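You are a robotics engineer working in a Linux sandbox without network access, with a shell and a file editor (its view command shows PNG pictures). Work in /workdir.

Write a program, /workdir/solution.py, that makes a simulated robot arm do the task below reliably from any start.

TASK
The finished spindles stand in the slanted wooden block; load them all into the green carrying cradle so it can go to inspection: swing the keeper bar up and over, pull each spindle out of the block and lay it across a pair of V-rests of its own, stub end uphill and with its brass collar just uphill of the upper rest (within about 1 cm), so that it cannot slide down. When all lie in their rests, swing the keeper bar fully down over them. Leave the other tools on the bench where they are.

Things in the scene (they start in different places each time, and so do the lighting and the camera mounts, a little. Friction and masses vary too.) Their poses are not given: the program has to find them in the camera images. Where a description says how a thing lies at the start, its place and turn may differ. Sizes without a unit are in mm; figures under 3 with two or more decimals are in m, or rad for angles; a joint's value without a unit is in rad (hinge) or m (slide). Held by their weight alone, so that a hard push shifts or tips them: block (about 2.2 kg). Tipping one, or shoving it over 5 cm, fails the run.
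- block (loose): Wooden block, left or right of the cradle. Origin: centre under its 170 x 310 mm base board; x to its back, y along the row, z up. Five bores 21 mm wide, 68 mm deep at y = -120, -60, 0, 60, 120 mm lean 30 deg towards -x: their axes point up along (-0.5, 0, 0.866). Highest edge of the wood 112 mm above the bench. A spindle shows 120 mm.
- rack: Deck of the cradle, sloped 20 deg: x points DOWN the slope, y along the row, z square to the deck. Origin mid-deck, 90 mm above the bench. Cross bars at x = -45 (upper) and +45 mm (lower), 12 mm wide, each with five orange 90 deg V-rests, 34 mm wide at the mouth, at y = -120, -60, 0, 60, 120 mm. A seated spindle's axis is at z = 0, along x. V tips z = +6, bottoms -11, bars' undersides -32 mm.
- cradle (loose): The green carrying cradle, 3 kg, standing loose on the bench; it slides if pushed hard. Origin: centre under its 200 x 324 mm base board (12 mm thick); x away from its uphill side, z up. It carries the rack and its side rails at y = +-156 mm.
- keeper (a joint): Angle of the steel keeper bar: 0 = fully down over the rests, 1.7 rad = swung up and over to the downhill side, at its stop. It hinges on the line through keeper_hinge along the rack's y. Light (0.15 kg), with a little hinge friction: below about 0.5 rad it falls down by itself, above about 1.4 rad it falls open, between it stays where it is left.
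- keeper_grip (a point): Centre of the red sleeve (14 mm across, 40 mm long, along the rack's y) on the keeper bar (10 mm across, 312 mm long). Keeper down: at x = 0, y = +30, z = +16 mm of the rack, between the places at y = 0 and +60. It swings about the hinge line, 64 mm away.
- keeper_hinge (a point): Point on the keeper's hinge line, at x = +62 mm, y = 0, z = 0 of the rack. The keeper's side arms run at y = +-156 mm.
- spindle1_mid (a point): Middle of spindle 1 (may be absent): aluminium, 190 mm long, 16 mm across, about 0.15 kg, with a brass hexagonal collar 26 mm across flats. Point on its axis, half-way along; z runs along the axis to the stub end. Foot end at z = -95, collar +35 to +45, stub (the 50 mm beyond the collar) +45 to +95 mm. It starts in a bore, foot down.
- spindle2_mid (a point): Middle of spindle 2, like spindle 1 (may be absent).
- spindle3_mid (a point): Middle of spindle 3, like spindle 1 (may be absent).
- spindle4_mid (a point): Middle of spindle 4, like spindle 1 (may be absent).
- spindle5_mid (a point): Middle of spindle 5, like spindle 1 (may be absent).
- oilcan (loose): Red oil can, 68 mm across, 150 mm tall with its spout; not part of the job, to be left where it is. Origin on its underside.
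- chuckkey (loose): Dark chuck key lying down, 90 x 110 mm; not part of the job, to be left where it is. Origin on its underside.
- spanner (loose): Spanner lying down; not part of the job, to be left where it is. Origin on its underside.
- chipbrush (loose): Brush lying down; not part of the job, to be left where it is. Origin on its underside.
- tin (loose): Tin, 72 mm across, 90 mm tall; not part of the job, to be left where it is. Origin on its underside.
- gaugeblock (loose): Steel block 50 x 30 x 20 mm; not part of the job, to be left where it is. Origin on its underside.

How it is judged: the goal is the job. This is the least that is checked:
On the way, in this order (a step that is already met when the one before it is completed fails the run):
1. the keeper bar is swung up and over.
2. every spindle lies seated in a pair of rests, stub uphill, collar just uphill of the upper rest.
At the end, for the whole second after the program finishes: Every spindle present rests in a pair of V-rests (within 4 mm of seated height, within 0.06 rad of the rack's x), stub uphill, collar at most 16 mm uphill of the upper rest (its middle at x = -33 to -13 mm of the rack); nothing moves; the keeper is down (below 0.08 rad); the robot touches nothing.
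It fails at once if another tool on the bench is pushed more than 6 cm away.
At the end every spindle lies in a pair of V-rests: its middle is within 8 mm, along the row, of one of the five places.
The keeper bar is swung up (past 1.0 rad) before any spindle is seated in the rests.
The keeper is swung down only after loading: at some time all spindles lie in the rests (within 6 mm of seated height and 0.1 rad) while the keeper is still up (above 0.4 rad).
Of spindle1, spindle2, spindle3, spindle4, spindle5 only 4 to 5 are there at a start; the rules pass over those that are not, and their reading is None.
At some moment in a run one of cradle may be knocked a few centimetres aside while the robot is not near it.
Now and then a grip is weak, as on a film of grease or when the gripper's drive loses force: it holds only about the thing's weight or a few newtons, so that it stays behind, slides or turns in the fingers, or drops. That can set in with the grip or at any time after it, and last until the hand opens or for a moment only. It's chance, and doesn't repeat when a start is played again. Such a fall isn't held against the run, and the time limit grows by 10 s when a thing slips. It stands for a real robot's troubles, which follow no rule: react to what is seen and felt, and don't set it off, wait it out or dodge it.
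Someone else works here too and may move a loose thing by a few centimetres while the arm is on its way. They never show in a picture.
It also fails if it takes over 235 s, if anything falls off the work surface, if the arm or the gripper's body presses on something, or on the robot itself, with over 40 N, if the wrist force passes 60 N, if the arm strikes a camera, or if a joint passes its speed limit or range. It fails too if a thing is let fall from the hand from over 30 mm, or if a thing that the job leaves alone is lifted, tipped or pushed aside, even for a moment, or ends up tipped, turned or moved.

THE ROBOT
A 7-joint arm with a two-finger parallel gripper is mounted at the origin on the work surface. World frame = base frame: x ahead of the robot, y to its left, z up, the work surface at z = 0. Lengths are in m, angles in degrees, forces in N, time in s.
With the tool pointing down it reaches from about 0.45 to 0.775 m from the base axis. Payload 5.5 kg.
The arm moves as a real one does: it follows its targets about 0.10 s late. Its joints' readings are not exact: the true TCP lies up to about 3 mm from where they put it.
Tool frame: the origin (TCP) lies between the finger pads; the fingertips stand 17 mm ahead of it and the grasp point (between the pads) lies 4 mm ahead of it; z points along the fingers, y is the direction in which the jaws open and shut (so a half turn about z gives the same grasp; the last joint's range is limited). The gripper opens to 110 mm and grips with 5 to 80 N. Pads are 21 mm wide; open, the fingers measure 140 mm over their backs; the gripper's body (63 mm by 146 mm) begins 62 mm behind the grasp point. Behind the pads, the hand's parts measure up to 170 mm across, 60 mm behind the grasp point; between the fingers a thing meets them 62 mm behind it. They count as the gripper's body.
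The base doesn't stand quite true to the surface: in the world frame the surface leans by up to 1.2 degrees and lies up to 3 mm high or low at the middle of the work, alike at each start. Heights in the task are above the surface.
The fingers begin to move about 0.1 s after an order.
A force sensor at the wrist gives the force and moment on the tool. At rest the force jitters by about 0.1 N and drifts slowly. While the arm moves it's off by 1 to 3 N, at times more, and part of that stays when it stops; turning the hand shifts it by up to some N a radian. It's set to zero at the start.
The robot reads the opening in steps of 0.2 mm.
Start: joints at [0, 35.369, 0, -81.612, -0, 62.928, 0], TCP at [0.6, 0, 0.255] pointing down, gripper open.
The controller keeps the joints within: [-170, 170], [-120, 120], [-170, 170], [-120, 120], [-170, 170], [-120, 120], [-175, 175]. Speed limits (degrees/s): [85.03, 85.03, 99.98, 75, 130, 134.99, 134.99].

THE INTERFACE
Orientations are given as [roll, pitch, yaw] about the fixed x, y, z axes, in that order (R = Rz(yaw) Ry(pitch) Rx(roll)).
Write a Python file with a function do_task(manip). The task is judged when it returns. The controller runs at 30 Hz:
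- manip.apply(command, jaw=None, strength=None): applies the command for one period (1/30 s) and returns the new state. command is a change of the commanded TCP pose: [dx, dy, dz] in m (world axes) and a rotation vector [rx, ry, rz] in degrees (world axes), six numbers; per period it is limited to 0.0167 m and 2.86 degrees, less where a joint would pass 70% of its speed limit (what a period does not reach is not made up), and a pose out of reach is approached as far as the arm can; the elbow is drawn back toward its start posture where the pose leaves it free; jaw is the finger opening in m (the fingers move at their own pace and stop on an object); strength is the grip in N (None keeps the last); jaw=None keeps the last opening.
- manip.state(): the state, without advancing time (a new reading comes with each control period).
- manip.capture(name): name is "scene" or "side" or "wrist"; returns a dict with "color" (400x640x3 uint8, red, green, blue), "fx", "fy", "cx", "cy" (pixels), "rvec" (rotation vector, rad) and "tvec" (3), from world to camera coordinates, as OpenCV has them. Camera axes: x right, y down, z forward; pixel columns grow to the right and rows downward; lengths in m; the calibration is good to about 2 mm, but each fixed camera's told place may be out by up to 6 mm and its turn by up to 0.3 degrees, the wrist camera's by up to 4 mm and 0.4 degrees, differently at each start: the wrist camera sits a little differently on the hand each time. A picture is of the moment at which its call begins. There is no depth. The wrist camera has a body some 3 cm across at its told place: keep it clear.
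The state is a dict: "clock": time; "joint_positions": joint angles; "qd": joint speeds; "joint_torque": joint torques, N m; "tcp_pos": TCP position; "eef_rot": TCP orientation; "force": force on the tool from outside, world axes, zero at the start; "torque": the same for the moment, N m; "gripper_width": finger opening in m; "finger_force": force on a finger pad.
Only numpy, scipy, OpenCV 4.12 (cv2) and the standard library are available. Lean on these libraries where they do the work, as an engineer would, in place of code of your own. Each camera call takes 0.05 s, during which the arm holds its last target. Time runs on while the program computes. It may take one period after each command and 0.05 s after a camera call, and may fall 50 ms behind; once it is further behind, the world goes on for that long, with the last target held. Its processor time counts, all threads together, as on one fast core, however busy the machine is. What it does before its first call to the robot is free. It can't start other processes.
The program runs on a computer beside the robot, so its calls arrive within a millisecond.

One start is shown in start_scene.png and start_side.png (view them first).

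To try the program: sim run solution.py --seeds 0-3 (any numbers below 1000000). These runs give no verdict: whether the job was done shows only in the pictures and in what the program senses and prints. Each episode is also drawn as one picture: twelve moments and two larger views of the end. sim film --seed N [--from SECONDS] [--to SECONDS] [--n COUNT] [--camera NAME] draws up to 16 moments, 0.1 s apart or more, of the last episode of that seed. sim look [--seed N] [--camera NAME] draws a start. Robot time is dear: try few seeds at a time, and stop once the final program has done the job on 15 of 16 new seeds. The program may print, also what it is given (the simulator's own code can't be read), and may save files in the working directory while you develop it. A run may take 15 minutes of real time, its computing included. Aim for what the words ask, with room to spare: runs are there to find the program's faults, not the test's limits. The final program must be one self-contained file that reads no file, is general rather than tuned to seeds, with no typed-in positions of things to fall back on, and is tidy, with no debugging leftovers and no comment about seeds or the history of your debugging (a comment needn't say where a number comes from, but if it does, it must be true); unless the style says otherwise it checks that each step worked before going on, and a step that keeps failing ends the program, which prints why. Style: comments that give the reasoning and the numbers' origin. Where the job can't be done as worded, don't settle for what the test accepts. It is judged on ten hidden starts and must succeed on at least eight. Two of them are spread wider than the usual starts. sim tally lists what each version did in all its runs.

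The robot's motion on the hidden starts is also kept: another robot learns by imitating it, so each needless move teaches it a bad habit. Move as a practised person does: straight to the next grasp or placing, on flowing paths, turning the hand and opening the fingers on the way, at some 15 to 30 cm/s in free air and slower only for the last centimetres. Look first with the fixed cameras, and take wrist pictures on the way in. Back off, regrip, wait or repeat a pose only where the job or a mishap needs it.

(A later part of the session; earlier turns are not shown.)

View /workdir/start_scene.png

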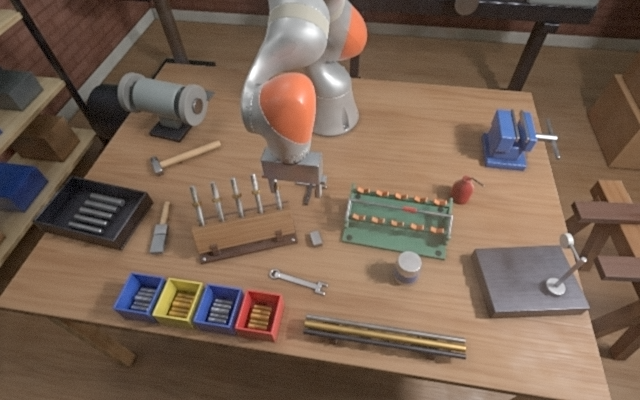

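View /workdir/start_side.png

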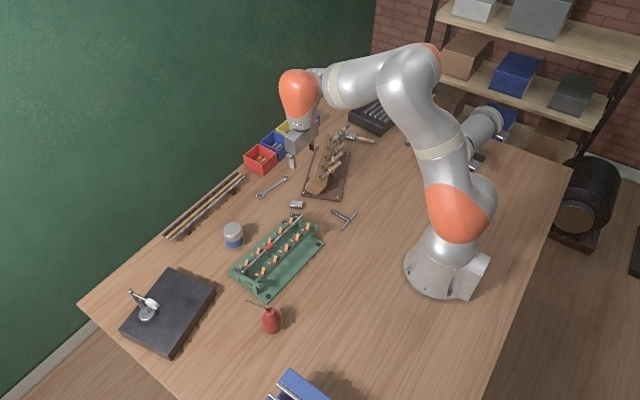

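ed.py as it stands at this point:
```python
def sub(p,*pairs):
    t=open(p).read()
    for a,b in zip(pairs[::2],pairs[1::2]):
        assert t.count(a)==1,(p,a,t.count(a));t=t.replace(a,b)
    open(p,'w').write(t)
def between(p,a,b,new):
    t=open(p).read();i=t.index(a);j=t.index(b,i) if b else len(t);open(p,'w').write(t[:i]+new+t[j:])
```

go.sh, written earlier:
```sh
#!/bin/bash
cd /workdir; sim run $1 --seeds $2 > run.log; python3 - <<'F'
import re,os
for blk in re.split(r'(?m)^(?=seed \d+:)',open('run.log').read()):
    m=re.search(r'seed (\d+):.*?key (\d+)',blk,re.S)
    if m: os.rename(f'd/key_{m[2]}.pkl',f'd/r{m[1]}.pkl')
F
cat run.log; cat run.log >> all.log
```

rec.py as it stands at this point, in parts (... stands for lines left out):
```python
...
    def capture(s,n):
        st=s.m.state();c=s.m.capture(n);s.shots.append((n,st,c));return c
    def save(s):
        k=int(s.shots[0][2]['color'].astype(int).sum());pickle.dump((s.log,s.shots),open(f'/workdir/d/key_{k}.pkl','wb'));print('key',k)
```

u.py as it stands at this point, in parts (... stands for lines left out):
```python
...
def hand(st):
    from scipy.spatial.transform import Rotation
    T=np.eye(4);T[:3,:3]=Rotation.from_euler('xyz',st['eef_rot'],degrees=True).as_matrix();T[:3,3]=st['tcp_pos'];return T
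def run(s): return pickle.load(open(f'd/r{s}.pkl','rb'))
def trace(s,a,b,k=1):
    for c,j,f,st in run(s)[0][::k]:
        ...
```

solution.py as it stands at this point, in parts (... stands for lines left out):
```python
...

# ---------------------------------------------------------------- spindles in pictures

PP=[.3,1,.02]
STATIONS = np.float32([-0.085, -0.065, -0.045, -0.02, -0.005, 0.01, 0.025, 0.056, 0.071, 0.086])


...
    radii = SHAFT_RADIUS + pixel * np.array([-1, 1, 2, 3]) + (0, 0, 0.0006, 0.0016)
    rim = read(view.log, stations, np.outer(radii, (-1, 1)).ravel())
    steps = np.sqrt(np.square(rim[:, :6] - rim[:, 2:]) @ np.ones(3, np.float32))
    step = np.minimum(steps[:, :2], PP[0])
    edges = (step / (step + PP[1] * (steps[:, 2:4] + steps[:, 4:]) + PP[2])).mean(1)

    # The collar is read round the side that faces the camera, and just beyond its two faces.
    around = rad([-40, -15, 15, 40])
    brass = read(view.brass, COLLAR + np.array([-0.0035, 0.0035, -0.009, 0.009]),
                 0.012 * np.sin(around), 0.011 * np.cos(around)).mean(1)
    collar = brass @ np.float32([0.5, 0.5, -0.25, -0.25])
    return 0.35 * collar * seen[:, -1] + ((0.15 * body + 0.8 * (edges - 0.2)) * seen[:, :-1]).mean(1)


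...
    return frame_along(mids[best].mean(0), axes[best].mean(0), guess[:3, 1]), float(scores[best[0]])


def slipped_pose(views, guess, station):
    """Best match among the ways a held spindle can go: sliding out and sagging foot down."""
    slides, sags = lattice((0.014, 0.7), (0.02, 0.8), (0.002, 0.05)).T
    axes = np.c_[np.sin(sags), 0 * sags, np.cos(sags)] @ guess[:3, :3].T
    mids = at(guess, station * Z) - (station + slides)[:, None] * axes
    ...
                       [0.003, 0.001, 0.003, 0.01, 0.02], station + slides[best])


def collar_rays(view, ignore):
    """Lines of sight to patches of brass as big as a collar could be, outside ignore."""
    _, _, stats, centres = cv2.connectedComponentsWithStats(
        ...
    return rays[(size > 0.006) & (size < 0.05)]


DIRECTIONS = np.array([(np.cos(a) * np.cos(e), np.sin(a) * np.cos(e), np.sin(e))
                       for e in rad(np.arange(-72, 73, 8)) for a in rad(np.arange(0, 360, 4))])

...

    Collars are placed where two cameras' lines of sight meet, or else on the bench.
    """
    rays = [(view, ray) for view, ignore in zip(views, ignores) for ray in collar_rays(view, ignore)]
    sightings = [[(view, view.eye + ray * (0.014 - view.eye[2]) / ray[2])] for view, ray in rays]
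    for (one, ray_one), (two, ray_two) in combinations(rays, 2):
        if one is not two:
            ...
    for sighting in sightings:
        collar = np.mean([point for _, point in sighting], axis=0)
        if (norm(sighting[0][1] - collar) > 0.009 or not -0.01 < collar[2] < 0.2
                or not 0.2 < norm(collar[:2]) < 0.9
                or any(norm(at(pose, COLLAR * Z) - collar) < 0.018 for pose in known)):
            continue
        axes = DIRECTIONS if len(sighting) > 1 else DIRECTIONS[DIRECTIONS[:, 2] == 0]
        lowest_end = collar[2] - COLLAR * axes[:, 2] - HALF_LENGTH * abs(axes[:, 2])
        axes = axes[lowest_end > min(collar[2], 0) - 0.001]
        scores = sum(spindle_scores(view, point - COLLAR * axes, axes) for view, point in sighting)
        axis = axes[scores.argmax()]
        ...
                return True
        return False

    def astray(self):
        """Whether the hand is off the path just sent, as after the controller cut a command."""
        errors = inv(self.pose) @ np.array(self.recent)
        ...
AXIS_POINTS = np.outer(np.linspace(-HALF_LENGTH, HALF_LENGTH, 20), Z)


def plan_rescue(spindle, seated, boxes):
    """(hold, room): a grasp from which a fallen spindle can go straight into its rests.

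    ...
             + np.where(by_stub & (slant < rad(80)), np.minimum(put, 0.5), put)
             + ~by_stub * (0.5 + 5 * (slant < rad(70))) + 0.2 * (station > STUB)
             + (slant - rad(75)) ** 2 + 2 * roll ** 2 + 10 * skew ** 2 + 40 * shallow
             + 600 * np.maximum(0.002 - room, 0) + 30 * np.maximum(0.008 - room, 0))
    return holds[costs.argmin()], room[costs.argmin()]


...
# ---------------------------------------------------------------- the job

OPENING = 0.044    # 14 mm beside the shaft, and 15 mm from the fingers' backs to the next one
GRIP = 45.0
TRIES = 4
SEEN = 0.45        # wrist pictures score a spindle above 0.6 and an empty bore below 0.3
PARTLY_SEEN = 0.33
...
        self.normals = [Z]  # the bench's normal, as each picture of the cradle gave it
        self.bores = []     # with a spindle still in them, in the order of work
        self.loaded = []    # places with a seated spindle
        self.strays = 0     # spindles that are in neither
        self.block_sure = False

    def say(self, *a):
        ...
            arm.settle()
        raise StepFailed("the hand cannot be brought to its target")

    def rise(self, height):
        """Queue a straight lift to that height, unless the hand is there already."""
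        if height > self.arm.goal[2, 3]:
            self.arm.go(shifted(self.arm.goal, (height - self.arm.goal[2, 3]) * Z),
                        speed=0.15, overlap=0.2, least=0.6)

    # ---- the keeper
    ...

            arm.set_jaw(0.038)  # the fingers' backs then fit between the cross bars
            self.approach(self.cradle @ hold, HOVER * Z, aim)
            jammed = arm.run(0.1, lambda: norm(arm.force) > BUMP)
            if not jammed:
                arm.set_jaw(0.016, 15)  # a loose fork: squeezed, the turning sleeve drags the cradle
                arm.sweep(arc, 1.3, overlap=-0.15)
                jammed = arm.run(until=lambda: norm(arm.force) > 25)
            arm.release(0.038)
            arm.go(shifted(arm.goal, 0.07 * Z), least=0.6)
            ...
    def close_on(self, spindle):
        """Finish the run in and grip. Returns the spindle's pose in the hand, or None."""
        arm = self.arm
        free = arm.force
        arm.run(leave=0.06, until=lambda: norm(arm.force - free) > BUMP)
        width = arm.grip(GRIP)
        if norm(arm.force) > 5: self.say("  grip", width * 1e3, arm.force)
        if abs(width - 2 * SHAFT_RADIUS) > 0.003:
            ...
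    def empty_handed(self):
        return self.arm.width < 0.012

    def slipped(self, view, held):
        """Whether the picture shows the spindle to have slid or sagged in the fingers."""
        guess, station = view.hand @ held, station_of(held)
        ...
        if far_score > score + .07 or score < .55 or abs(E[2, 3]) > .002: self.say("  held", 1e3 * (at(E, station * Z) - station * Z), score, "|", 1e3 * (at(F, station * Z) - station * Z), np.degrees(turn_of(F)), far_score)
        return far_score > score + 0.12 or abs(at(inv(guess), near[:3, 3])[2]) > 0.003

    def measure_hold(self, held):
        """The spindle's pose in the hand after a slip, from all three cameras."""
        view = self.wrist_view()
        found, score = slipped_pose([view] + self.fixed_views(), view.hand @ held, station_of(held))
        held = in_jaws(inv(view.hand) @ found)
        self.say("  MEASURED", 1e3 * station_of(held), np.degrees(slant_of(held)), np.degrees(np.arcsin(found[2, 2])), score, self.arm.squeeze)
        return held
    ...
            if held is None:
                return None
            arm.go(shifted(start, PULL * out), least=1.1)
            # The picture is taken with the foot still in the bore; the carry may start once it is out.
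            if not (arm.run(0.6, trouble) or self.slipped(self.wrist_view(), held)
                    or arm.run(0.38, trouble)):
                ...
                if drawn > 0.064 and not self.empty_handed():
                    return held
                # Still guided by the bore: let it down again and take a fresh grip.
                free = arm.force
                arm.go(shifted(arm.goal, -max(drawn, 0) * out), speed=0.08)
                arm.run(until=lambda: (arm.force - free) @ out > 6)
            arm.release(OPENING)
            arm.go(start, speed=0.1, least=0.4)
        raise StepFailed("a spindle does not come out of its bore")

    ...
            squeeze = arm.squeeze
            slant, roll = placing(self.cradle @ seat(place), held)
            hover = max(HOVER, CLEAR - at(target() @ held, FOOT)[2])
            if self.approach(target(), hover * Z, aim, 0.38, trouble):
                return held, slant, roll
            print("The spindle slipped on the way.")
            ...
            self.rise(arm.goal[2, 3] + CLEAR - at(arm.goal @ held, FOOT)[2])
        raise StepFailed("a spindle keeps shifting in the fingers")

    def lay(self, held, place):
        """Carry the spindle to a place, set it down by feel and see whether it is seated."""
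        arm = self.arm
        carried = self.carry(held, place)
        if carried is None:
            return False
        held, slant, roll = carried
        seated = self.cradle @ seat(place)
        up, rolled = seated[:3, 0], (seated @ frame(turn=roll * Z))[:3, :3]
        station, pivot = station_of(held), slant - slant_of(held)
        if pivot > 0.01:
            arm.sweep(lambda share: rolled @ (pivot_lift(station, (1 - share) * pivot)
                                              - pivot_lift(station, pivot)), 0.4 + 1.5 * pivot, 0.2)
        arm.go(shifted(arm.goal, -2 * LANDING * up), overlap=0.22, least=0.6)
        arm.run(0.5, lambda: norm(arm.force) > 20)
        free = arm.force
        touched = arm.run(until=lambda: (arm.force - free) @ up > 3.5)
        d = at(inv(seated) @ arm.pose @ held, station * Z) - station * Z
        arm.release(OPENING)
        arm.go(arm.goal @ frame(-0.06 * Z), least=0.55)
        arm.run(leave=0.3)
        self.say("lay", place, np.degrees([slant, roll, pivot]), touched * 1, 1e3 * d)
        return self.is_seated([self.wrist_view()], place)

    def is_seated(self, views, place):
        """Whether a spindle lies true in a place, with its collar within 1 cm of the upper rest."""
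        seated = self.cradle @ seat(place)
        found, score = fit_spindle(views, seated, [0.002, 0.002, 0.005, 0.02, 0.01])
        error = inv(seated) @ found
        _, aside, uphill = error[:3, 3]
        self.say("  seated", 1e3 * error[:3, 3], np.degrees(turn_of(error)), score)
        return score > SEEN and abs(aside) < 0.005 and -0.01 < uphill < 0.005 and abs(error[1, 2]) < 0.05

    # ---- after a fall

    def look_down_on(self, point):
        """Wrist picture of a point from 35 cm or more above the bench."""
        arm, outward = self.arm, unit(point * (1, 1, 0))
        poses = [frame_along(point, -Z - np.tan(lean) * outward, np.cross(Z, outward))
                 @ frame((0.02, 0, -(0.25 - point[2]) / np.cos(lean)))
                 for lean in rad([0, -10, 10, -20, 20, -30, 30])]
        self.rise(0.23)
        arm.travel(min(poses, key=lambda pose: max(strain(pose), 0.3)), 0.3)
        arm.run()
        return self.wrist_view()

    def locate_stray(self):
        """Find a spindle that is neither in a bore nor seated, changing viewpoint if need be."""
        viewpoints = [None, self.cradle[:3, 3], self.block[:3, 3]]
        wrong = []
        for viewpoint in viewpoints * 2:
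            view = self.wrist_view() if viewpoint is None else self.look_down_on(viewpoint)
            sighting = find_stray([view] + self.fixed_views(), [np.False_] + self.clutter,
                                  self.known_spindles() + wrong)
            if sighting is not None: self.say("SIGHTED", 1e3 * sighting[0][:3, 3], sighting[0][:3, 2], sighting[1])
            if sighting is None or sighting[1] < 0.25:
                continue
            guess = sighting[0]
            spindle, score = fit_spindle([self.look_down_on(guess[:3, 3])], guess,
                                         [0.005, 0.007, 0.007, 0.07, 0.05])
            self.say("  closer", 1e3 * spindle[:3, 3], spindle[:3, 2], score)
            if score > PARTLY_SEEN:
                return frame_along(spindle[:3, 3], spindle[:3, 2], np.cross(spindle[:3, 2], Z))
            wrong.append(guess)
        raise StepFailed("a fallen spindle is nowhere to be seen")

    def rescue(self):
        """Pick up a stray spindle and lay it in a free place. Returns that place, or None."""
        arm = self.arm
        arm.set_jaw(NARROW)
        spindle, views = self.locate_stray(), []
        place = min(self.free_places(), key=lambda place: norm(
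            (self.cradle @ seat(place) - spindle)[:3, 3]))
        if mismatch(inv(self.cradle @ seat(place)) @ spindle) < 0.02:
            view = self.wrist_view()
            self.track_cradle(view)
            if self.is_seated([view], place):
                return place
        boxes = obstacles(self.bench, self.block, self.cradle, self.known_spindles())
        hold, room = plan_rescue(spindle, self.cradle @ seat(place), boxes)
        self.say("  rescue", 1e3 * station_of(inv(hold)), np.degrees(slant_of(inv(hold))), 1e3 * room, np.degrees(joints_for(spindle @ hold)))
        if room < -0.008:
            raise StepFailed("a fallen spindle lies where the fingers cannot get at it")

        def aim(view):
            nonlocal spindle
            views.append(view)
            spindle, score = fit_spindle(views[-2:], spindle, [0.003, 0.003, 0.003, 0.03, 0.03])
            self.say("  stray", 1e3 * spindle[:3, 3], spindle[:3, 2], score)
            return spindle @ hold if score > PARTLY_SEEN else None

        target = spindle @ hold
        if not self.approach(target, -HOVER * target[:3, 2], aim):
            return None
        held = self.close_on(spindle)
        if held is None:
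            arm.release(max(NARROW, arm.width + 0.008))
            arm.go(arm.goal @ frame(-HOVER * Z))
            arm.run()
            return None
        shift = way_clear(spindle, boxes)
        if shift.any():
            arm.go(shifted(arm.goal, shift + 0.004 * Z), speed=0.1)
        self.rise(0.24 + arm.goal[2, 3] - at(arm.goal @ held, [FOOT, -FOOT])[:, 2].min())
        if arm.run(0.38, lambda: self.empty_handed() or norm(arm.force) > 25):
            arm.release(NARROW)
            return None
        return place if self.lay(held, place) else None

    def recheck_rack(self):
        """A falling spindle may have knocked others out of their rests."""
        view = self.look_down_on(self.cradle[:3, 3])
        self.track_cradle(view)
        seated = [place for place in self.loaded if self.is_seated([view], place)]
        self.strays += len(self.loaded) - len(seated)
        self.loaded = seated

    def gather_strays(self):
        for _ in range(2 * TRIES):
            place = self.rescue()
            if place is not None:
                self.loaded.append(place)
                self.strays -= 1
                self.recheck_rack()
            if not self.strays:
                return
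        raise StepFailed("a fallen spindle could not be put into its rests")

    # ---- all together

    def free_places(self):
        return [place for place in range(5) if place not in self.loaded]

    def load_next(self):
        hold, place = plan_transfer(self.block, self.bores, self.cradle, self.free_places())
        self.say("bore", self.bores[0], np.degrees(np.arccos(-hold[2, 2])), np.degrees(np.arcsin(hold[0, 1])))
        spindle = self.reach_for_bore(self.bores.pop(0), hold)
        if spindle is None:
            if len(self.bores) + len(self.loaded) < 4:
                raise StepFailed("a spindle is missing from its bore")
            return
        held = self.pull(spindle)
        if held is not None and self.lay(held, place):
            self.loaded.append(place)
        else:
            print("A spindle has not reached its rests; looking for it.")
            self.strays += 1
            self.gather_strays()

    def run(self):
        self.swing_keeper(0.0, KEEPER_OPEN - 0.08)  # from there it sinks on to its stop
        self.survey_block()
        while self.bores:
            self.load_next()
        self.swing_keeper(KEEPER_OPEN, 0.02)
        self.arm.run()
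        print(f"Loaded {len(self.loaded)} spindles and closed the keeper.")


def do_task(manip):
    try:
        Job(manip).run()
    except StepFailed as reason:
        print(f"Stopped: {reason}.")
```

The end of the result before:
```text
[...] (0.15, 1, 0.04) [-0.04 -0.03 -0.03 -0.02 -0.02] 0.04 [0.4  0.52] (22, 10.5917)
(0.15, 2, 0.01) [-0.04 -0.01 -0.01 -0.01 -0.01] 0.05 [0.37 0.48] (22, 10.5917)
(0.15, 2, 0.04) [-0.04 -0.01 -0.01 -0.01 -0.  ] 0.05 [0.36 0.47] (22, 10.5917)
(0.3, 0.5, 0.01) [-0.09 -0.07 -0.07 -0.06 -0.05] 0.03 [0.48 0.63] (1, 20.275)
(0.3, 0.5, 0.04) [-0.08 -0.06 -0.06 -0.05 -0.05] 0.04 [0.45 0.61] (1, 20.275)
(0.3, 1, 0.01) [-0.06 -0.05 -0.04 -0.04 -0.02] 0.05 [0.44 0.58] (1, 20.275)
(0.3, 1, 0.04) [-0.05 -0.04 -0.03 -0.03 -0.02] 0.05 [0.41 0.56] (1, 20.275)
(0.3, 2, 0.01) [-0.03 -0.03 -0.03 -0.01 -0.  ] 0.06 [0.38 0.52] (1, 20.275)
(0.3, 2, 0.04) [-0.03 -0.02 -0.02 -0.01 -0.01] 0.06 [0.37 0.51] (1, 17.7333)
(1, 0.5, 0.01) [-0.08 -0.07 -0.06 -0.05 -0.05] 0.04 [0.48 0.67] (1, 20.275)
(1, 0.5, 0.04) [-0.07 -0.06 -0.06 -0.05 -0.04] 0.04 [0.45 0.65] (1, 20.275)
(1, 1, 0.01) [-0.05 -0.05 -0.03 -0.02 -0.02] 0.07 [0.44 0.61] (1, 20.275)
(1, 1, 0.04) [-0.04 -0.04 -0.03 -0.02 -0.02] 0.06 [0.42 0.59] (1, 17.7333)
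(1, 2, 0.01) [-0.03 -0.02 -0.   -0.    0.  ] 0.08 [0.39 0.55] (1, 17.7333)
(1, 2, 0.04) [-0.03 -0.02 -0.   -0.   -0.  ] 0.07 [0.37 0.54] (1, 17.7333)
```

```bash
cd /workdir; python3 - <<'E'
from ed import *
D='src/d_spindle.py';J='src/g_job.py'
sub(D,'PP=[.3,1,.02]\n','','''    step = np.minimum(steps[:, :2], PP[0])
    edges = (step / (step + PP[1] * (steps[:, 2:4] + steps[:, 4:]) + PP[2])).mean(1)
''','''    edges = (steps[:, :2] / (steps[:, :2] + 2 * (steps[:, 2:4] + steps[:, 4:]) + 0.03)).mean(1)
''','0.8 * (edges - 0.2)','edges - 0.18')
between(D,'def collar_rays','DIRECTIONS','''def collar_rays(view, ignore, known):
    """Lines of sight to collar-sized patches of brass, but for ignore and the known spindles."""
    _, _, stats, centres = cv2.connectedComponentsWithStats(
        np.uint8((view.brass * view.clear > 0.3) & ~ignore))
    rays = unit(np.c_[centres, np.ones(len(centres))] @ inv(view.projection[:, :3]).T)
    reach = view.eye[2] / np.maximum(-rays[:, 2], 0.1)
    size = np.sqrt(stats[:, cv2.CC_STAT_AREA]) * reach / view.focal
    keep = (size > 0.007) & (size < 0.06)
    for pose in known:
        keep &= norm(np.cross(at(pose, COLLAR * Z) - view.eye, rays), axis=1) > 0.017
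    return rays[keep]


''')
sub(D,'''    rays = [(view, ray) for view, ignore in zip(views, ignores) for ray in collar_rays(view, ignore)]''',
'''    rays = [(view, ray) for view, ignore in zip(views, ignores)
            for ray in collar_rays(view, ignore, known)]''','''                or not 0.2 < norm(collar[:2]) < 0.9
                or any(norm(at(pose, COLLAR * Z) - collar) < 0.018 for pose in known)):''','''                or not 0.2 < norm(collar[:2]) < 0.9):''',
'''lowest_end > min(collar[2], 0) - 0.001''','''lowest_end > -0.011''')
sub('src/e_arm.py','''    def astray(self):''','''    def feel(self, limit, leave=0.0):
        """Like run(), but stops and returns True if the force changes by more than limit."""
        free = self.force
        if not self.run(leave, lambda: norm(self.force - free) > limit):
            return False
        # The targets run 0.1 s ahead of the hand; take back what it has not yet travelled.
        ahead = (self.sent - self.pose)[:3, 3]
        self.sweep(lambda share: -share * ahead, PERIOD)
        self.run()
        return True

    def astray(self):''')
sub('src/f_plan.py','def plan_rescue(spindle, seated, boxes):','def plan_rescue(spindle, seated, boxes, failed):',
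'''    return holds[costs.argmin()], room''','''    for hand in failed:  # do not repeat a grasp that has missed
        costs += norm((hands - hand)[:, :3] * (0.05, 0.05, 0.05, 1), axis=(1, 2)) < 0.01
    return holds[costs.argmin()], room''','600 * np.maximum(0.002 - room, 0)','600 * np.maximum(0.003 - room, 0)')

sub(J,'jammed = arm.run(0.1, lambda: norm(arm.force) > BUMP)','jammed = arm.feel(BUMP, leave=0.1)','jammed = arm.run(until=lambda: norm(arm.force) > 25)','jammed = arm.feel(20)',
'''        free = arm.force
        arm.run(leave=0.06, until=lambda: norm(arm.force - free) > BUMP)
''','''        arm.feel(5, leave=0.06)
''','''        self.strays = 0     # spindles that are in neither
''','''        self.taken = 0      # spindles that have left the block
''')
between(J,'    def slipped(','    def measure_hold','''    def slide(self, view, held):
        """How far the picture shows the spindle out along its axis, and how well it matches."""
        guess = view.hand @ held
        found, score = fit_spindle([view], guess, [0.002, 0.001, 0.006, 0.01, 0.01], station_of(held))
        return at(inv(guess), found[:3, 3])[2], score

    def slipped(self, view, held):
        """Whether the picture shows the spindle to have slid or sagged in the fingers."""
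        if station_of(held) < COLLAR:
            return False  # the collar is behind the fingers, out of the camera's sight
        slide, score = self.slide(view, held)
        far, far_score = slipped_pose([view], view.hand @ held, station_of(held))
        if far_score > score + .05 or score < .45 or abs(slide) > .0025: self.say("  held", 1e3 * slide, score, "|", np.degrees(turn_of(inv(view.hand @ held) @ far)), far_score)
        return abs(slide) > 0.0045 or far_score > score + 0.13

''')
between(J,'            # The picture is taken with the foot','            arm.release(OPENING)\n            arm.go(start','''            if not arm.run(0.6, trouble):
                slide, score = self.slide(self.wrist_view(), held)  # the foot is still in the bore
                if abs(slide) > .0025 or score < .45: self.say("  slide", slide * 1e3, score)
                if abs(slide) < 0.006 and not arm.run(CORNER, trouble):
                    return held @ frame(slide * Z)
            print("The spindle slipped or stuck while being drawn.")
            arm.settle()
            if not self.empty_handed():
                held = self.measure_hold(held, most_sag=0)
                drawn = (arm.pose @ held - spindle)[:3, 3] @ out
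                self.say("drawn", drawn * 1e3)
                if drawn > 0.066 and not self.empty_handed():
                    arm.go(shifted(start, PULL * out), least=0.7)
                    return held
                # Still guided by the bore: let it down with a light grip, then take a fresh one.
                arm.set_jaw(0.0, 8)
                arm.go(shifted(arm.goal, -max(drawn - 0.004, 0) * out), speed=0.05)
                arm.feel(4)
''')
sub(J,'def measure_hold(self, held):','def measure_hold(self, held, most_sag=1.5):','''slipped_pose([view] + self.fixed_views(), view.hand @ held, station_of(held))''','''slipped_pose([view] + self.fixed_views(), view.hand @ held,
                                    station_of(held), most_sag)''','aim, 0.38, trouble','aim, CORNER, trouble',
'FOOT = ','CORNER = 0.38      # s by which the carry overlaps the pull: the foot is then 6 mm out of the bore\nFOOT = ')
sub(D,'def slipped_pose(views, guess, station):','def slipped_pose(views, guess, station, most_sag=1.5):','lattice((0.014, 0.7), (0.02, 0.8), (0.002, 0.05))','lattice((0.014, most_sag / 2), (0.02, most_sag / 2), (0.002, 0.05))')
between(J,'    def lay(','    def is_seated','''    def lay(self, held, place):
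        """Carry the spindle to a place and set it down by feel. False if it is lost on the way."""
        arm = self.arm
        carried = self.carry(held, place)
        if carried is None:
            return False
        held, slant, roll = carried
        seated = self.cradle @ seat(place)
        up, rolled = seated[:3, 0], (seated @ frame(turn=roll * Z))[:3, :3]
        station, pivot = station_of(held), slant - slant_of(held)
        arm.set_jaw(0.0, LANDING_GRIP)
        if pivot > 0.01:
            arm.sweep(lambda share: rolled @ (pivot_lift(station, (1 - share) * pivot)
                                              - pivot_lift(station, pivot)), 0.4 + 1.5 * pivot, 0.2)
        arm.go(shifted(arm.goal, -2 * LANDING * up), overlap=0.22, least=0.6)
        touched = 2
        if not arm.feel(12, leave=0.45):
            touched = arm.feel(3.5)
        d = at(inv(seated) @ arm.pose @ held, station * Z) - station * Z
        arm.release(OPENING)
        arm.go(arm.goal @ frame(-0.06 * Z), least=0.55)
        arm.run(leave=0.3)
        self.say("lay", place, np.degrees([slant, roll, pivot]), touched * 1, 1e3 * d)
        return True

''')
sub(J,'GRIP = 45.0','GRIP = 45.0\nLANDING_GRIP = 28.0  # lets the rests turn the spindle in the fingers without shoving the cradle',
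'def is_seated(self, views, place)','def is_seated(self, view, place)','fit_spindle(views, seated,','fit_spindle([view], seated,')
between(J,'    # ---- after a fall','    def run(self)','''    # ---- after a fall

    def look_down_on(self, point, height=0.25):
        """Wrist picture with the point above the fingers in it, and the hand at that height."""
        arm, outward = self.arm, unit(point * (1, 1, 0))
        poses = [frame_along(point, -Z - np.tan(lean) * outward, np.cross(Z, outward))
                 @ frame((0.028, 0, (point[2] - height) / np.cos(lean)))
                 for lean in rad([0, -10, 10, -20, 20, -30, 30])]
        self.rise(0.23)
        arm.travel(min(poses, key=lambda pose: max(strain(pose), 0.3)), 0.3)
        arm.run()
        return self.wrist_view()

    def count_rack(self):
        """See where the cradle is and which places hold a seated spindle."""
        view = self.look_down_on(at(self.cradle @ RACK, -0.025 * X), 0.33)
        self.track_cradle(view)
        self.loaded = [place for place in range(5) if self.is_seated(view, place)]
        return view

    def examine(self, guess):
        """A stray spindle's pose from two wrist pictures, since one does not give its height."""
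        aside = 0.06 * unit(np.cross(guess[:3, 2], Z))
        points = sorted((guess[:3, 3] + aside, guess[:3, 3] - aside),
                        key=lambda point: norm(point - self.arm.goal[:3, 3]))
        views = [self.look_down_on(point, max(0.235, point[2] + 0.19)) for point in points]
        guesses = [guess]
        sighting = find_stray(views, [np.False_] * 2, self.known_spindles())
        if sighting is not None:
            guesses.append(sighting[0])
        spindle, score = max((fit_spindle(views, start, [0.004, 0.004, 0.004, 0.04, 0.1])
                              for start in guesses), key=lambda result: result[1])
        spindle, score = fit_spindle(views, spindle, [0.003, 0.001, 0.002, 0.01, 0.05])
        self.say("  closer", 1e3 * spindle[:3, 3], spindle[:3, 2], score)
        if score < PARTLY_SEEN or any(mismatch(inv(frame_along(known[:3, 3], known[:3, 2], spindle[:3, 1]))
                                               @ spindle) < 0.015 for known in self.known_spindles()):
            return None
        return frame_along(spindle[:3, 3], spindle[:3, 2], np.cross(spindle[:3, 2], Z))

    def locate_stray(self, view, last_seen):
        """Find a spindle that is neither in a bore nor seated, changing viewpoint if need be."""
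        wrong = []
        for viewpoint in (None, last_seen, self.block[:3, 3], self.cradle[:3, 3], last_seen):
            if viewpoint is not None:
                view = self.look_down_on(viewpoint, 0.33)
            sighting = find_stray([view] + self.fixed_views(), [np.False_] + self.clutter,
                                  self.known_spindles() + wrong)
            if sighting is not None: self.say("SIGHTED", 1e3 * sighting[0][:3, 3], sighting[0][:3, 2], sighting[1])
            if sighting is not None and sighting[1] > 0.25:
                spindle = self.examine(sighting[0])
                if spindle is not None:
                    return spindle
                wrong.append(sighting[0])
        raise StepFailed("a fallen spindle is nowhere to be seen")

    def rescue(self, spindle, failed):
        """Try to pick up a stray spindle and lay it in the nearest free place."""
        arm = self.arm
        place = min(self.free_places(),
                    key=lambda place: norm((self.cradle @ seat(place) - spindle)[:3, 3]))
        boxes = obstacles(self.bench, self.block, self.cradle, self.known_spindles())
        hold, room = plan_rescue(spindle, self.cradle @ seat(place), boxes, failed)
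        self.say("  rescue", 1e3 * station_of(inv(hold)), np.degrees(slant_of(inv(hold))), 1e3 * room, np.degrees(joints_for(spindle @ hold)))
        if room < -0.008:
            raise StepFailed("a fallen spindle lies where the fingers cannot get at it")

        target = spindle @ hold
        near = target @ frame(-0.025 * Z)  # the rest is done by feel
        arm.set_jaw(NARROW)
        above = shifted(near, -0.06 * target[:3, 2])
        arm.travel(shifted(above, max(0, 0.21 - above[2, 3]) * Z), 0)
        self.approach(near, -0.06 * target[:3, 2], lambda view: near, overlap=0.4)
        if not arm.feel(BUMP, leave=0.15):
            arm.go(target, speed=0.02, overlap=0.15)
        held = self.close_on(spindle)
        if held is None:
            failed.append(target)
            arm.release(max(NARROW, arm.width + 0.008))
            arm.go(above)
            return
        shift = way_clear(spindle, boxes)
        if shift.any():
            self.say("  shift", shift)
            arm.go(shifted(arm.goal, shift + 0.004 * Z), speed=0.06)
        # High enough for the spindle to swing round over those still standing.
        self.rise(0.22 + arm.goal[2, 3] - at(arm.goal @ held, [FOOT, -FOOT])[:, 2].min(), 0.12)
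        if arm.feel(15, CORNER):
            failed.append(target)
            arm.go(target, speed=0.05)  # it has caught on something: put it back
            arm.feel(15)
            arm.release(NARROW)
        elif not self.empty_handed():
            self.lay(held, place)

    def gather_strays(self):
        """Go on until every spindle taken is seated in the rack or stands in a bore again."""
        failed = []
        for _ in range(2 * TRIES):
            last_seen = self.arm.goal[:3, 3] * (1, 1, 0)
            self.arm.set_jaw(NARROW)
            view = self.count_rack()
            if len(self.loaded) >= self.taken:
                return
            spindle = self.locate_stray(view, last_seen)
            bores = [bore for bore in range(5) if norm(
                at(self.block @ standing(bore), [FOOT, -FOOT]) - at(spindle, [FOOT, -FOOT])) < 0.03]
            if bores:
                self.bores.insert(0, bores[0])
                self.taken -= 1
                if len(self.loaded) >= self.taken:
                    return
            else:
                self.rescue(spindle, failed)
        raise StepFailed("a fallen spindle could not be put into its rests")

    # ---- all together

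    def free_places(self):
        return [place for place in range(5) if place not in self.loaded]

    def load_next(self):
        hold, place = plan_transfer(self.block, self.bores, self.cradle, self.free_places())
        self.say("bore", self.bores[0], np.degrees(np.arccos(-hold[2, 2])), np.degrees(np.arcsin(hold[0, 1])))
        spindle = self.reach_for_bore(self.bores.pop(0), hold)
        if spindle is None:
            if len(self.bores) + self.taken < 4:
                raise StepFailed("a spindle is missing from its bore")
            return
        self.taken += 1
        held = self.pull(spindle)
        if held is not None and self.lay(held, place) and self.is_seated(self.wrist_view(), place):
            self.loaded.append(place)
        else:
            print("A spindle has not reached its rests; looking for it.")
            self.gather_strays()

''')
sub(J,'def rise(self, height):','def rise(self, height, speed=0.2):','speed=0.15, overlap=0.2','speed, overlap=0.2')
sub('rec.py',"pickle.dump((s.log,s.shots),","import cv2;pickle.dump((s.log,[(n,st,dict(c,color=cv2.imencode('.png',c['color'])[1])) for n,st,c in s.shots[:130]]),")
sub('u.py',"def run(s): return pickle.load(open(f'd/r{s}.pkl','rb'))","""import functools
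@functools.cache
def run(s):
    l,sh=pickle.load(open(f'd/r{s}.pkl','rb'))
    for n,st,c in sh:
        if c['color'].ndim<3:c['color']=cv2.imdecode(c['color'],1)
    return l,sh""")
E
echo '{"salt":0,"grips":[1,3],"when":[42,85],"dur":[3,7],"jaw":[0.0159,0.0163]}' > inj.json
cat src/*.py > solution.py; ./go.sh inj.py 1,3,8
```

```text
seed 1: stopped at 28.32 s: the force at the wrist passed 60 N (28.32 s, 0.8 s of it while the program computed)
  peaks (forces smoothed over 0.04 s; joint_speed as a share of its limit): {'wrist_N': 61.77, 'joint_speed': 0.54}
  printed:
    4.7 keeper 1.72 0
    4.8 bores [0.76 0.8  0.82 0.8  0.8 ]
    4.8 bore 0 55.0 0.0
    6.3   spindle [-6.17 -3.43 -1.62] 0.74
    A spindle has not reached its rests; looking for it.
    9.4   seated [ 2.09 -2.76 -0.89] [ 0.88 -0.12  0.  ] 0.21
    9.4   seated [ 1.13  0.97 -1.78] [-0.02 -0.45 -0.  ] 0.17
    9.4   seated [ 0.16  0.02 -1.59] [ 0.98 -0.08  0.  ] 0.15
    9.4   seated [ 0.96  0.23 -1.57] [-1.22  0.1   0.  ] 0.18
    9.4   seated [ 1.58  0.53 -1.33] [-0.6  -0.22 -0.  ] 0.14
    9.6 SIGHTED [492.64  93.55 168.99] [ 0.55  0.12 -0.83] 0.8
    11.9   closer [485.75 103.75 168.63] [ 0.9  -0.07 -0.42] 0.44
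    11.9   rescue 69.0 90.0 12.13 [  13.58   56.04   67.2    -6.93   85.07 -151.13]
    16.8   grip 14.24 [0.6  6.94 1.38]
    19.6   held 1.16 0.22 | [-0.07 20.79  0.01] 0.21
    20.2   held 1.46 0.22 | [ 0.18 19.97 -0.03] 0.2
    21.4 lay 4 [90.03  0.    0.  ] 0 [-3.47 -0.08  0.06]
    22.7   seated [ 0.64 -3.49 -1.04] [ 0.58  0.06 -0.  ] 0.21
    22.7   seated [ 0.26 -1.11 -1.45] [-0.39 -0.03 -0.  ] 0.14
    22.7   seated [ 1.22 -0.21 -1.36] [-0.3  -0.15 -0.  ] 0.18
    22.7   seated [ 1.16 -2.05 -1.84] [-0.39 -0.48 -0.  ] 0.15
    22.7   seated [-0.1   1.92 -0.12] [ 0.18  0.19 -0.  ] 0.14
    22.8 SIGHTED [ 368.81 -128.52    3.57] [-0.87 -0.46  0.14] 0.6
    24.5   closer [ 368.02 -125.66    6.58] [-0.89 -0.45  0.08] 0.53
    24.6   rescue 67.19 105.0 2.3 [-16.33  44.91 119.09 -24.99  33.24 -20.12]
    27.6   shift [-0.11  0.1   0.  ]
    key 82343923
seed 3: ran (150.48 s, 15.82 s of it while the program computed)
  peaks (forces smoothed over 0.04 s; joint_speed as a share of its limit): {'wrist_N': 27.43, 'joint_speed': 0.59}; upsets: ['cradle was moved 25 mm at 1.2 s', 'cradle knocked at 32.6 s']
  printed:
    2.0   CRADLE-SEARCH 0.4 0.51 0.51
    2.0   cradle [-13.37  24.09   0.37] [ 0.15 -0.93 11.67] 0.51
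    5.0 keeper 1.71 0
    5.1 bores [0.65 0.64 0.06 0.61 0.54]
    5.1 bore 4 55.0 0.0
    6.8   spindle [2.6  1.44 9.42] 0.87
    7.4   spindle [-2.57 -1.86 -5.78] 0.73
    A spindle has not reached its rests; looking for it.
    9.7   seated [ 0.87 -1.28 -1.63] [-0.23 -0.12 -0.  ] 0.15
    9.7   seated [ 0.27 -1.62 -1.52] [ 0.64  0.06 -0.  ] 0.13
    9.7   seated [-0.66  1.22 -0.96] [ 0.83  0.31 -0.  ] 0.16
    9.7   seated [-0.03  1.7  -1.88] [-0.82  0.01  0.  ] 0.15
    9.7   seated [ 0.96  2.08 -1.11] [ 0.98  0.01 -0.  ] 0.19
    10.3 SIGHTED [517.27 297.85 104.95] [-0.61  0.59 -0.53] 0.64
    12.0   closer [500.62 314.94 100.48] [ 0.18 -0.98 -0.1 ] 0.22
    13.8 SIGHTED [480.06 -10.54 162.71] [ 0.94  0.2  -0.28] 0.87
    15.3   closer [552.32   9.89 134.71] [-0.87 -0.31  0.39] 0.42
    15.4   rescue 69.0 75.0 13.45 [  0.09  34.58  99.22  -3.25  53.63 -17.48]
    20.4   held -1.41 0.42 | [-0.58 46.71  0.25] 0.51
    21.2 lay 0 [75.01  0.    0.  ] 2 [10.4   0.25  1.22]
    22.4   seated [ 0.05 -0.25 -9.36] [-0.02  0.09  0.  ] 0.42
    22.4   seated [ 1.83 -2.23 -1.42] [ 0.49 -0.38  0.  ] 0.16
    22.4   seated [ 1.1  -1.13 -1.86] [ 0.35 -0.33  0.  ] 0.12
    22.4   seated [ 0.01  1.24 -1.26] [-0.33 -0.08 -0.  ] 0.16
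    22.4   seated [-0.94 -0.9  -1.76] [ 0.34 -0.13  0.  ] 0.17
    23.0 SIGHTED [543.98 229.53  89.63] [-0.86 -0.31  0.41] 0.63
    24.7   closer [549.42 228.9   91.97] [-0.88 -0.29  0.39] 0.44
    24.8   rescue 69.0 75.0 4.09 [22.82 42.75 92.1   0.79 52.99  4.08]
    27.8   grip 11.39 [-3.68  1.51  4.39]
    29.2   seated [-0.48 -0.56 -8.75] [-0.26  0.25  0.  ] 0.37
    29.2   seated [ 2.28 -2.8  -1.41] [ 0.58 -0.3   0.  ] 0.18
    29.2   seated [ 0.12 -1.28 -1.63] [ 0.57  0.03 -0.  ] 0.14
    29.2   seated [ 2.08 -1.17 -1.14] [-0.24 -0.22 -0.  ] 0.16
    29.2   seated [-1.54 -2.23 -1.95] [-1.19  0.25  0.  ] 0.2
    29.9 SIGHTED [547.06 224.31 116.97] [-0.94 -0.2  -0.28] 0.66
    31.7   closer [557.49 225.58 111.91] [-0.97 -0.21 -0.13] 0.33
    31.7   rescue -12.0 90.0 21.39 [22.44 44.12 90.39 -2.19 37.96 11.79]
    36.4   CRADLE-SEARCH 0.07 0.6 0.6
    36.4   cradle [-34.7   -2.72  -0.36] [ 0.06 -0.33 11.27] 0.6
    36.4   seated [ 0.96 -1.13 -8.73] [-1.11 -0.24 -0.  ] 0.38
    36.4   seated [ 0.32 -3.24 -3.59] [ 0.57 -0.23  0.  ] 0.11
    36.4   seated [ 0.02  1.01 -3.64] [-0.26  0.02  0.  ] 0.19
    36.4   seated [ 0.65 -0.57 -3.19] [-0.13 -0.02 -0.  ] 0.18
    36.5   seated [-1.92 -0.56 -7.45] [-0.69  0.36  0.  ] 0.2
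    37.3 SIGHTED [519.67 226.87 121.82] [-0.94 -0.2  -0.28] 0.73
    39.1   closer [526.82 226.25 120.48] [-0.96 -0.19 -0.2 ] 0.36
    39.1   rescue -12.0 90.0 24.13 [24.15 39.24 98.87 -4.86 30.87 16.64]
    43.7   seated [-0.34 -0.35 -8.73] [-0.49  0.13  0.  ] 0.36
    43.7   seated [ 0.14 -1.53 -1.7 ] [ 0.91  0.09 -0.  ] 0.2
    43.7   seated [ 0.23  0.02 -1.77] [-0.59 -0.1  -0.  ] 0.16
    43.7   seated [ 0.23 -1.27 -1.69] [-0.48 -0.19 -0.  ] 0.18
    43.7   seated [-1.21 -2.71 -1.38] [-1.59 -0.02 -0.  ] 0.21
    44.4 SIGHTED [501.6  476.12 103.85] [ 0.43 -0.36 -0.83] 0.77
    46.2   closer [510.53 174.32  13.8 ] [-0.76 -0.64  0.02] 0.25
    48.5 SIGHTED [518.68 223.51 102.65] [-0.88 -0.25  0.41] 1.05
    50.3   closer [517.18 220.78  97.55] [-0.85 -0.16  0.49] 0.51
    50.4   rescue 69.0 75.0 14.81 [22.93 42.29 91.69  3.58 60.39 10.24]
    54.7   held 0.8 0.54 | [-0.53 16.81  0.08] 0.6
    55.2   held 0.3 0.49 | [-0.19 17.66  0.03] 0.63
    The spindle slipped on the way.
    55.2 slip 45.0 15.11 [-2.67 -0.36 -2.6 ]
    55.7   MEASURED 68.72 54.95 39.48 0.67 45.0
    58.5 lay 0 [64.95  8.   10.  ] 1 [-3.28 -0.11 -0.14]
    59.7   seated [ 0.39 -0.3  -3.38] [ 0.47 -0.04  0.  ] 0.81
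    59.7   seated [ 1.06 -2.88 -1.58] [-0.22 -0.05 -0.  ] 0.14
    59.7   seated [ 1.11 -0.17 -2.04] [ 0.7  -0.29  0.  ] 0.14
    59.7   seated [ 0.19 -0.61 -1.55] [ 0.32 -0.13  0.  ] 0.15
    59.7   seated [-0.57  0.68 -1.58] [ 1.27  0.13 -0.  ] 0.17
    59.7 bore 3 60.0 0.0
    A spindle has not reached its rests; looking for it.
    64.8   seated [-0.46 -0.6  -4.31] [ 0.51  0.11 -0.  ] 0.79
    64.8   seated [ 1.   -2.6  -1.22] [ 0.02 -0.1   0.  ] 0.15
    64.8   seated [ 0.49 -2.09 -1.65] [ 0.33 -0.01  0.  ] 0.15
    64.8   seated [ 0.46  1.28 -0.96] [-0.09  0.06  0.  ] 0.13
    64.8   seated [ 1.92  3.48 -0.78] [ 1.14 -0.35  0.  ] 0.2
    65.5 SIGHTED [544.68 304.75 107.29] [ 0.43 -0.36 -0.83] 0.68
    67.3   closer [462.71 456.62 105.51] [-0.18  0.52 -0.83] 0.31
    69.7 SIGHTED [550.77 -56.44 116.31] [-0.55 -0.12  0.83] 0.89
    71.3   closer [550.35 -57.29 118.32] [-0.55 -0.11  0.83] 0.56
    71.3 bore 3 60.0 0.0
    A spindle has not reached its rests; looking for it.
    75.1   seated [ 0.47 -0.35 -4.23] [ 0.33 -0.1   0.  ] 0.79
    75.1   seated [ 0.85 -2.79 -1.27] [-0.07  0.01  0.  ] 0.17
    75.1   seated [-0.29 -2.29 -1.86] [-0.22  0.1   0.  ] 0.12
    75.1   seated [ 0.34  0.96 -1.38] [-0.25 -0.   -0.  ] 0.12
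    75.1   seated [-1.6  -0.33 -1.48] [ 0.22  0.34 -0.  ] 0.18
    75.9 SIGHTED [544.8  304.47 106.98] [ 0.43 -0.36 -0.83] 0.7
    77.7   closer [541.78 384.2   78.54] [-0.31  0.78 -0.55] 0.3
    80.2 SIGHTED [558.66 -54.99 124.49] [-0.75 -0.16  0.64] 0.92
    81.7   closer [503.89 -66.2  182.86] [ 0.58  0.11 -0.8 ] 0.52
    81.8   rescue 69.0 105.32 16.35 [  3.14  60.52  65.13 -19.08  90.45 157.52]
    86.6   grip 17.52 [ 3.07 -3.63  2.24]
    89.9   held 6.44 0.36 | [ 0.31  0.06 -0.  ] 0.37
    The spindle slipped on the way.
    89.9 slip 44.79 15.11 [ 0.33  3.49 -2.09]
    90.4   MEASURED 58.93 19.63 78.72 0.3 44.79
    91.1   held 2.18 0.26 | [-0.31 16.88  0.05] 0.28
    91.7   held 9.39 0.29 | [ 0.25 11.49 -0.03] 0.28
    The spindle slipped on the way.
    91.7 slip 44.79 15.11 [ 0.41  0.14 -5.57]
    92.2   MEASURED 60.61 7.9 71.12 0.29 44.79
    92.7   held -0.18 0.28 | [ 0.25  0.02 -0.  ] 0.28
    93.3   held 0.92 0.29 | [ 0.22  0.04 -0.  ] 0.27
    96.0 lay 1 [57.9  0.  50. ] 0 [-3.71 -0.04  0.06]
    97.2   seated [ 0.82 -0.26 -4.38] [ 0.4  -0.08  0.  ] 0.78
    97.2   seated [ 0.1  -2.13  1.17] [ 0.38  0.03 -0.  ] 0.34
    97.2   seated [ 1.02 -1.63 -1.92] [ 0.25 -0.22  0.  ] 0.16
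    97.2   seated [-1.03 -0.85 -1.94] [-1.    0.14  0.  ] 0.16
    97.2   seated [-0.19 -1.92 -1.59] [-0.6   0.12  0.  ] 0.18
    97.9 SIGHTED [501.09 477.3  105.26] [ 0.43 -0.36 -0.83] 0.79
    99.7   closer [557.37 323.56  91.01] [ 0.09 -0.85 -0.53] 0.21
    101.8 SIGHTED [420.38 455.62 136.67] [ 0.35 -0.26 -0.9 ] 0.7
    103.6   closer [630.51 241.2   50.2 ] [-0.7  -0.57  0.43] 0.21
    107.0 SIGHTED [544.95 304.73 107.55] [ 0.43 -0.36 -0.83] 0.71
    109.9   closer [458.07 314.43 122.17] [ 0.01 -0.72 -0.69] 0.33
    110.0   rescue -30.0 90.0 17.98 [  18.07   40.66  107.56   72.42   43.63 -133.19]
    117.0   seated [-0.11 -0.35 -4.14] [ 0.33  0.15 -0.  ] 0.79
    117.0   seated [ 0.52 -2.27  0.91] [ 0.62 -0.    0.  ] 0.37
    117.0   seated [ 0.52 -0.96 -2.33] [ 0.72 -0.15  0.  ] 0.14
    117.0   seated [-0.63 -2.03 -1.72] [-0.07  0.12  0.  ] 0.17
    117.0   seated [ 2.08  2.82 -1.15] [-0.14 -0.11 -0.  ] 0.2
    117.7 SIGHTED [503.86 472.03 106.8 ] [ 0.37 -0.23 -0.9 ] 0.76
    119.6   closer [557.24 324.2   92.15] [ 0.09 -0.84 -0.54] 0.23
    121.5 SIGHTED [544.82 305.18 107.79] [ 0.43 -0.36 -0.83] 0.67
    123.3   closer [453.67 318.4  106.75] [ 0.11 -0.92 -0.38] 0.35
    123.4   rescue -31.81 105.0 4.4 [ 38.58  35.98 106.06  -5.7   22.3  -48.18]
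    129.0   seated [-0.07 -0.48 -4.17] [ 0.67  0.07 -0.  ] 0.8
    129.0   seated [-0.17 -2.61  1.45] [-0.49  0.06  0.  ] 0.35
    129.0   seated [ 0.76  1.3  -1.47] [ 0.36 -0.09  0.  ] 0.14
    129.0   seated [ 0.47 -1.06 -2.13] [-0.25 -0.19 -0.  ] 0.17
    129.0   seated [ 2.1   3.84 -1.22] [ 0.56 -0.08  0.  ] 0.22
    129.7 SIGHTED [544.8  304.9  107.18] [ 0.43 -0.36 -0.83] 0.69
    131.5   closer [541.63 384.77  78.14] [-0.31  0.78 -0.55] 0.31
    132.9 SIGHTED [603.28 199.03  55.82] [-0.65  0.41  0.64] 0.65
    135.1   closer [614.29 262.45 127.74] [-0.07 -0.35  0.93] 0.22
    137.3 SIGHTED [504.46 474.66 110.72] [ 0.39 -0.21 -0.9 ] 0.63
    140.9   closer [551.78 327.24  70.85] [ 0.23 -0.97  0.05] 0.24
    142.5 SIGHTED [567.73 318.27  67.  ] [-0.55  0.82 -0.14] 0.56
    144.5   closer [533.16 433.39  62.33] [-0.49  0.87  0.07] 0.26
    145.9 SIGHTED [505.06 429.6  140.72] [-0.48  0.46  0.74] 0.55
    147.8   closer [600.25 212.92  95.89] [-0.63  0.59  0.51] 0.28
    Stopped: a fallen spindle is nowhere to be seen.
    key 80059585
seed 8: stopped at 34.23 s: the arm or the gripper's body pressed on something with over 40 N (gripper body/arm wrist3 on rack_c23) (34.23 s, 1.77 s of it while the program computed)
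  peaks (forces smoothed over 0.04 s; joint_speed as a share of its limit): {'wrist_N': 40.69, 'joint_speed': 0.58}; upsets: ['cradle was moved 16 mm at 1.9 s', 'cradle knocked at 22.9 s']
  printed:
    1.8   cradle [-3.03  5.54  1.42] [-0.07 -0.58 -4.85] 0.65
    2.5   CRADLE-SEARCH 0.38 0.56 0.56
    2.5   cradle [ 8.34 12.93 -1.74] [-0.34 -1.03 -5.15] 0.56
    2.5 RE-AIM 16.13 0
    6.0 keeper 1.71 0
    6.1 bores [0.52 0.07 0.54 0.52 0.57]
    6.1 bore 0 75.0 8.0
    7.7   spindle [0.43 7.12 3.09] 0.83
    A spindle has not reached its rests; looking for it.
    10.6   cradle [ 1.12 -1.27  4.17] [-0.44 -0.69 -5.04] 0.53
    10.6   seated [-0.65 -2.17 -1.32] [-0.62  0.02  0.  ] 0.15
    10.6   seated [-0.22 -0.6  -1.53] [ 0.78  0.11 -0.  ] 0.11
    10.6   seated [-0.78  1.95 -1.55] [-0.13  0.12  0.  ] 0.14
    10.6   seated [-0.86  1.48 -2.03] [-0.3   0.15  0.  ] 0.15
    10.6   seated [ 2.19 -0.33 -1.15] [ 0.32 -0.36  0.  ] 0.17
    11.1 SIGHTED [536.59 149.17 125.5 ] [-0.76 -0.05  0.64] 0.63
    13.1   closer [529.91 160.54 119.16] [-0.66 -0.03  0.75] 0.48
    13.1 bore 0 70.0 0.0
    A spindle has not reached its rests; looking for it.
    16.6   seated [ 0.37 -0.47 -0.03] [-1.02 -0.13 -0.  ] 0.15
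    16.6   seated [ 0.26  0.2  -2.02] [ 0.48 -0.15  0.  ] 0.11
    16.6   seated [ 0.71  1.47 -2.06] [-0.57 -0.15 -0.  ] 0.13
    16.6   seated [ 0.34  1.06 -1.88] [ 0.26 -0.    0.  ] 0.15
    16.6   seated [ 0.36  0.01 -1.24] [ 0.47  0.11 -0.  ] 0.18
    17.0 SIGHTED [536.87 151.   125.83] [-0.76 -0.11  0.64] 0.65
    19.0   closer [481.02 159.   182.15] [ 0.57  0.01 -0.82] 0.48
    19.0   rescue 69.0 105.32 14.21 [   7.93   61.6    63.94   18.69   92.29 -157.8 ]
    23.9   grip 17.3 [4.15 4.7  2.7 ]
    INJECT 26.3 (79, 5, 0.016137764564391557)
    The spindle slipped on the way.
    26.3 slip 4.97 15.77 [ 0.83 -0.07 -1.55]
    26.8   MEASURED 78.49 91.45 5.32 0.49 0.0
    28.6   CRADLE-SEARCH 0.12 0.66 0.66
    28.6   cradle [19.6  31.67  0.21] [-0.67 -1.02 -5.63] 0.66
    28.6   seated [-0.78  0.02 -4.25] [-0.34  0.08  0.  ] 0.14
    28.6   seated [ 0.5  -1.56 -0.68] [-0.72 -0.07 -0.  ] 0.1
    28.6   seated [ 0.58  1.42 -1.59] [ 0.19 -0.3   0.  ] 0.15
    28.6   seated [ 0.47 -1.23 -1.15] [-0.21  0.04  0.  ] 0.14
    28.6   seated [ 0.14 -1.78 -1.15] [-1.06 -0.11 -0.  ] 0.18
    29.1 SIGHTED [372.37  70.91   9.97] [0.66 0.74 0.14] 1.12
    30.8   closer [372.35  75.55   9.33] [0.63 0.75 0.21] 0.66
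    30.9   rescue 70.04 75.0 5.49 [ 11.15  47.01 106.32  14.81  39.2  125.17]
    key 83263983
seed 1 drawn, picture: /workdir/pics/film_52_1.png
seed 3 drawn, picture: /workdir/pics/film_52_3.png
seed 8 drawn, picture: /workdir/pics/film_52_8.png
3 run
```

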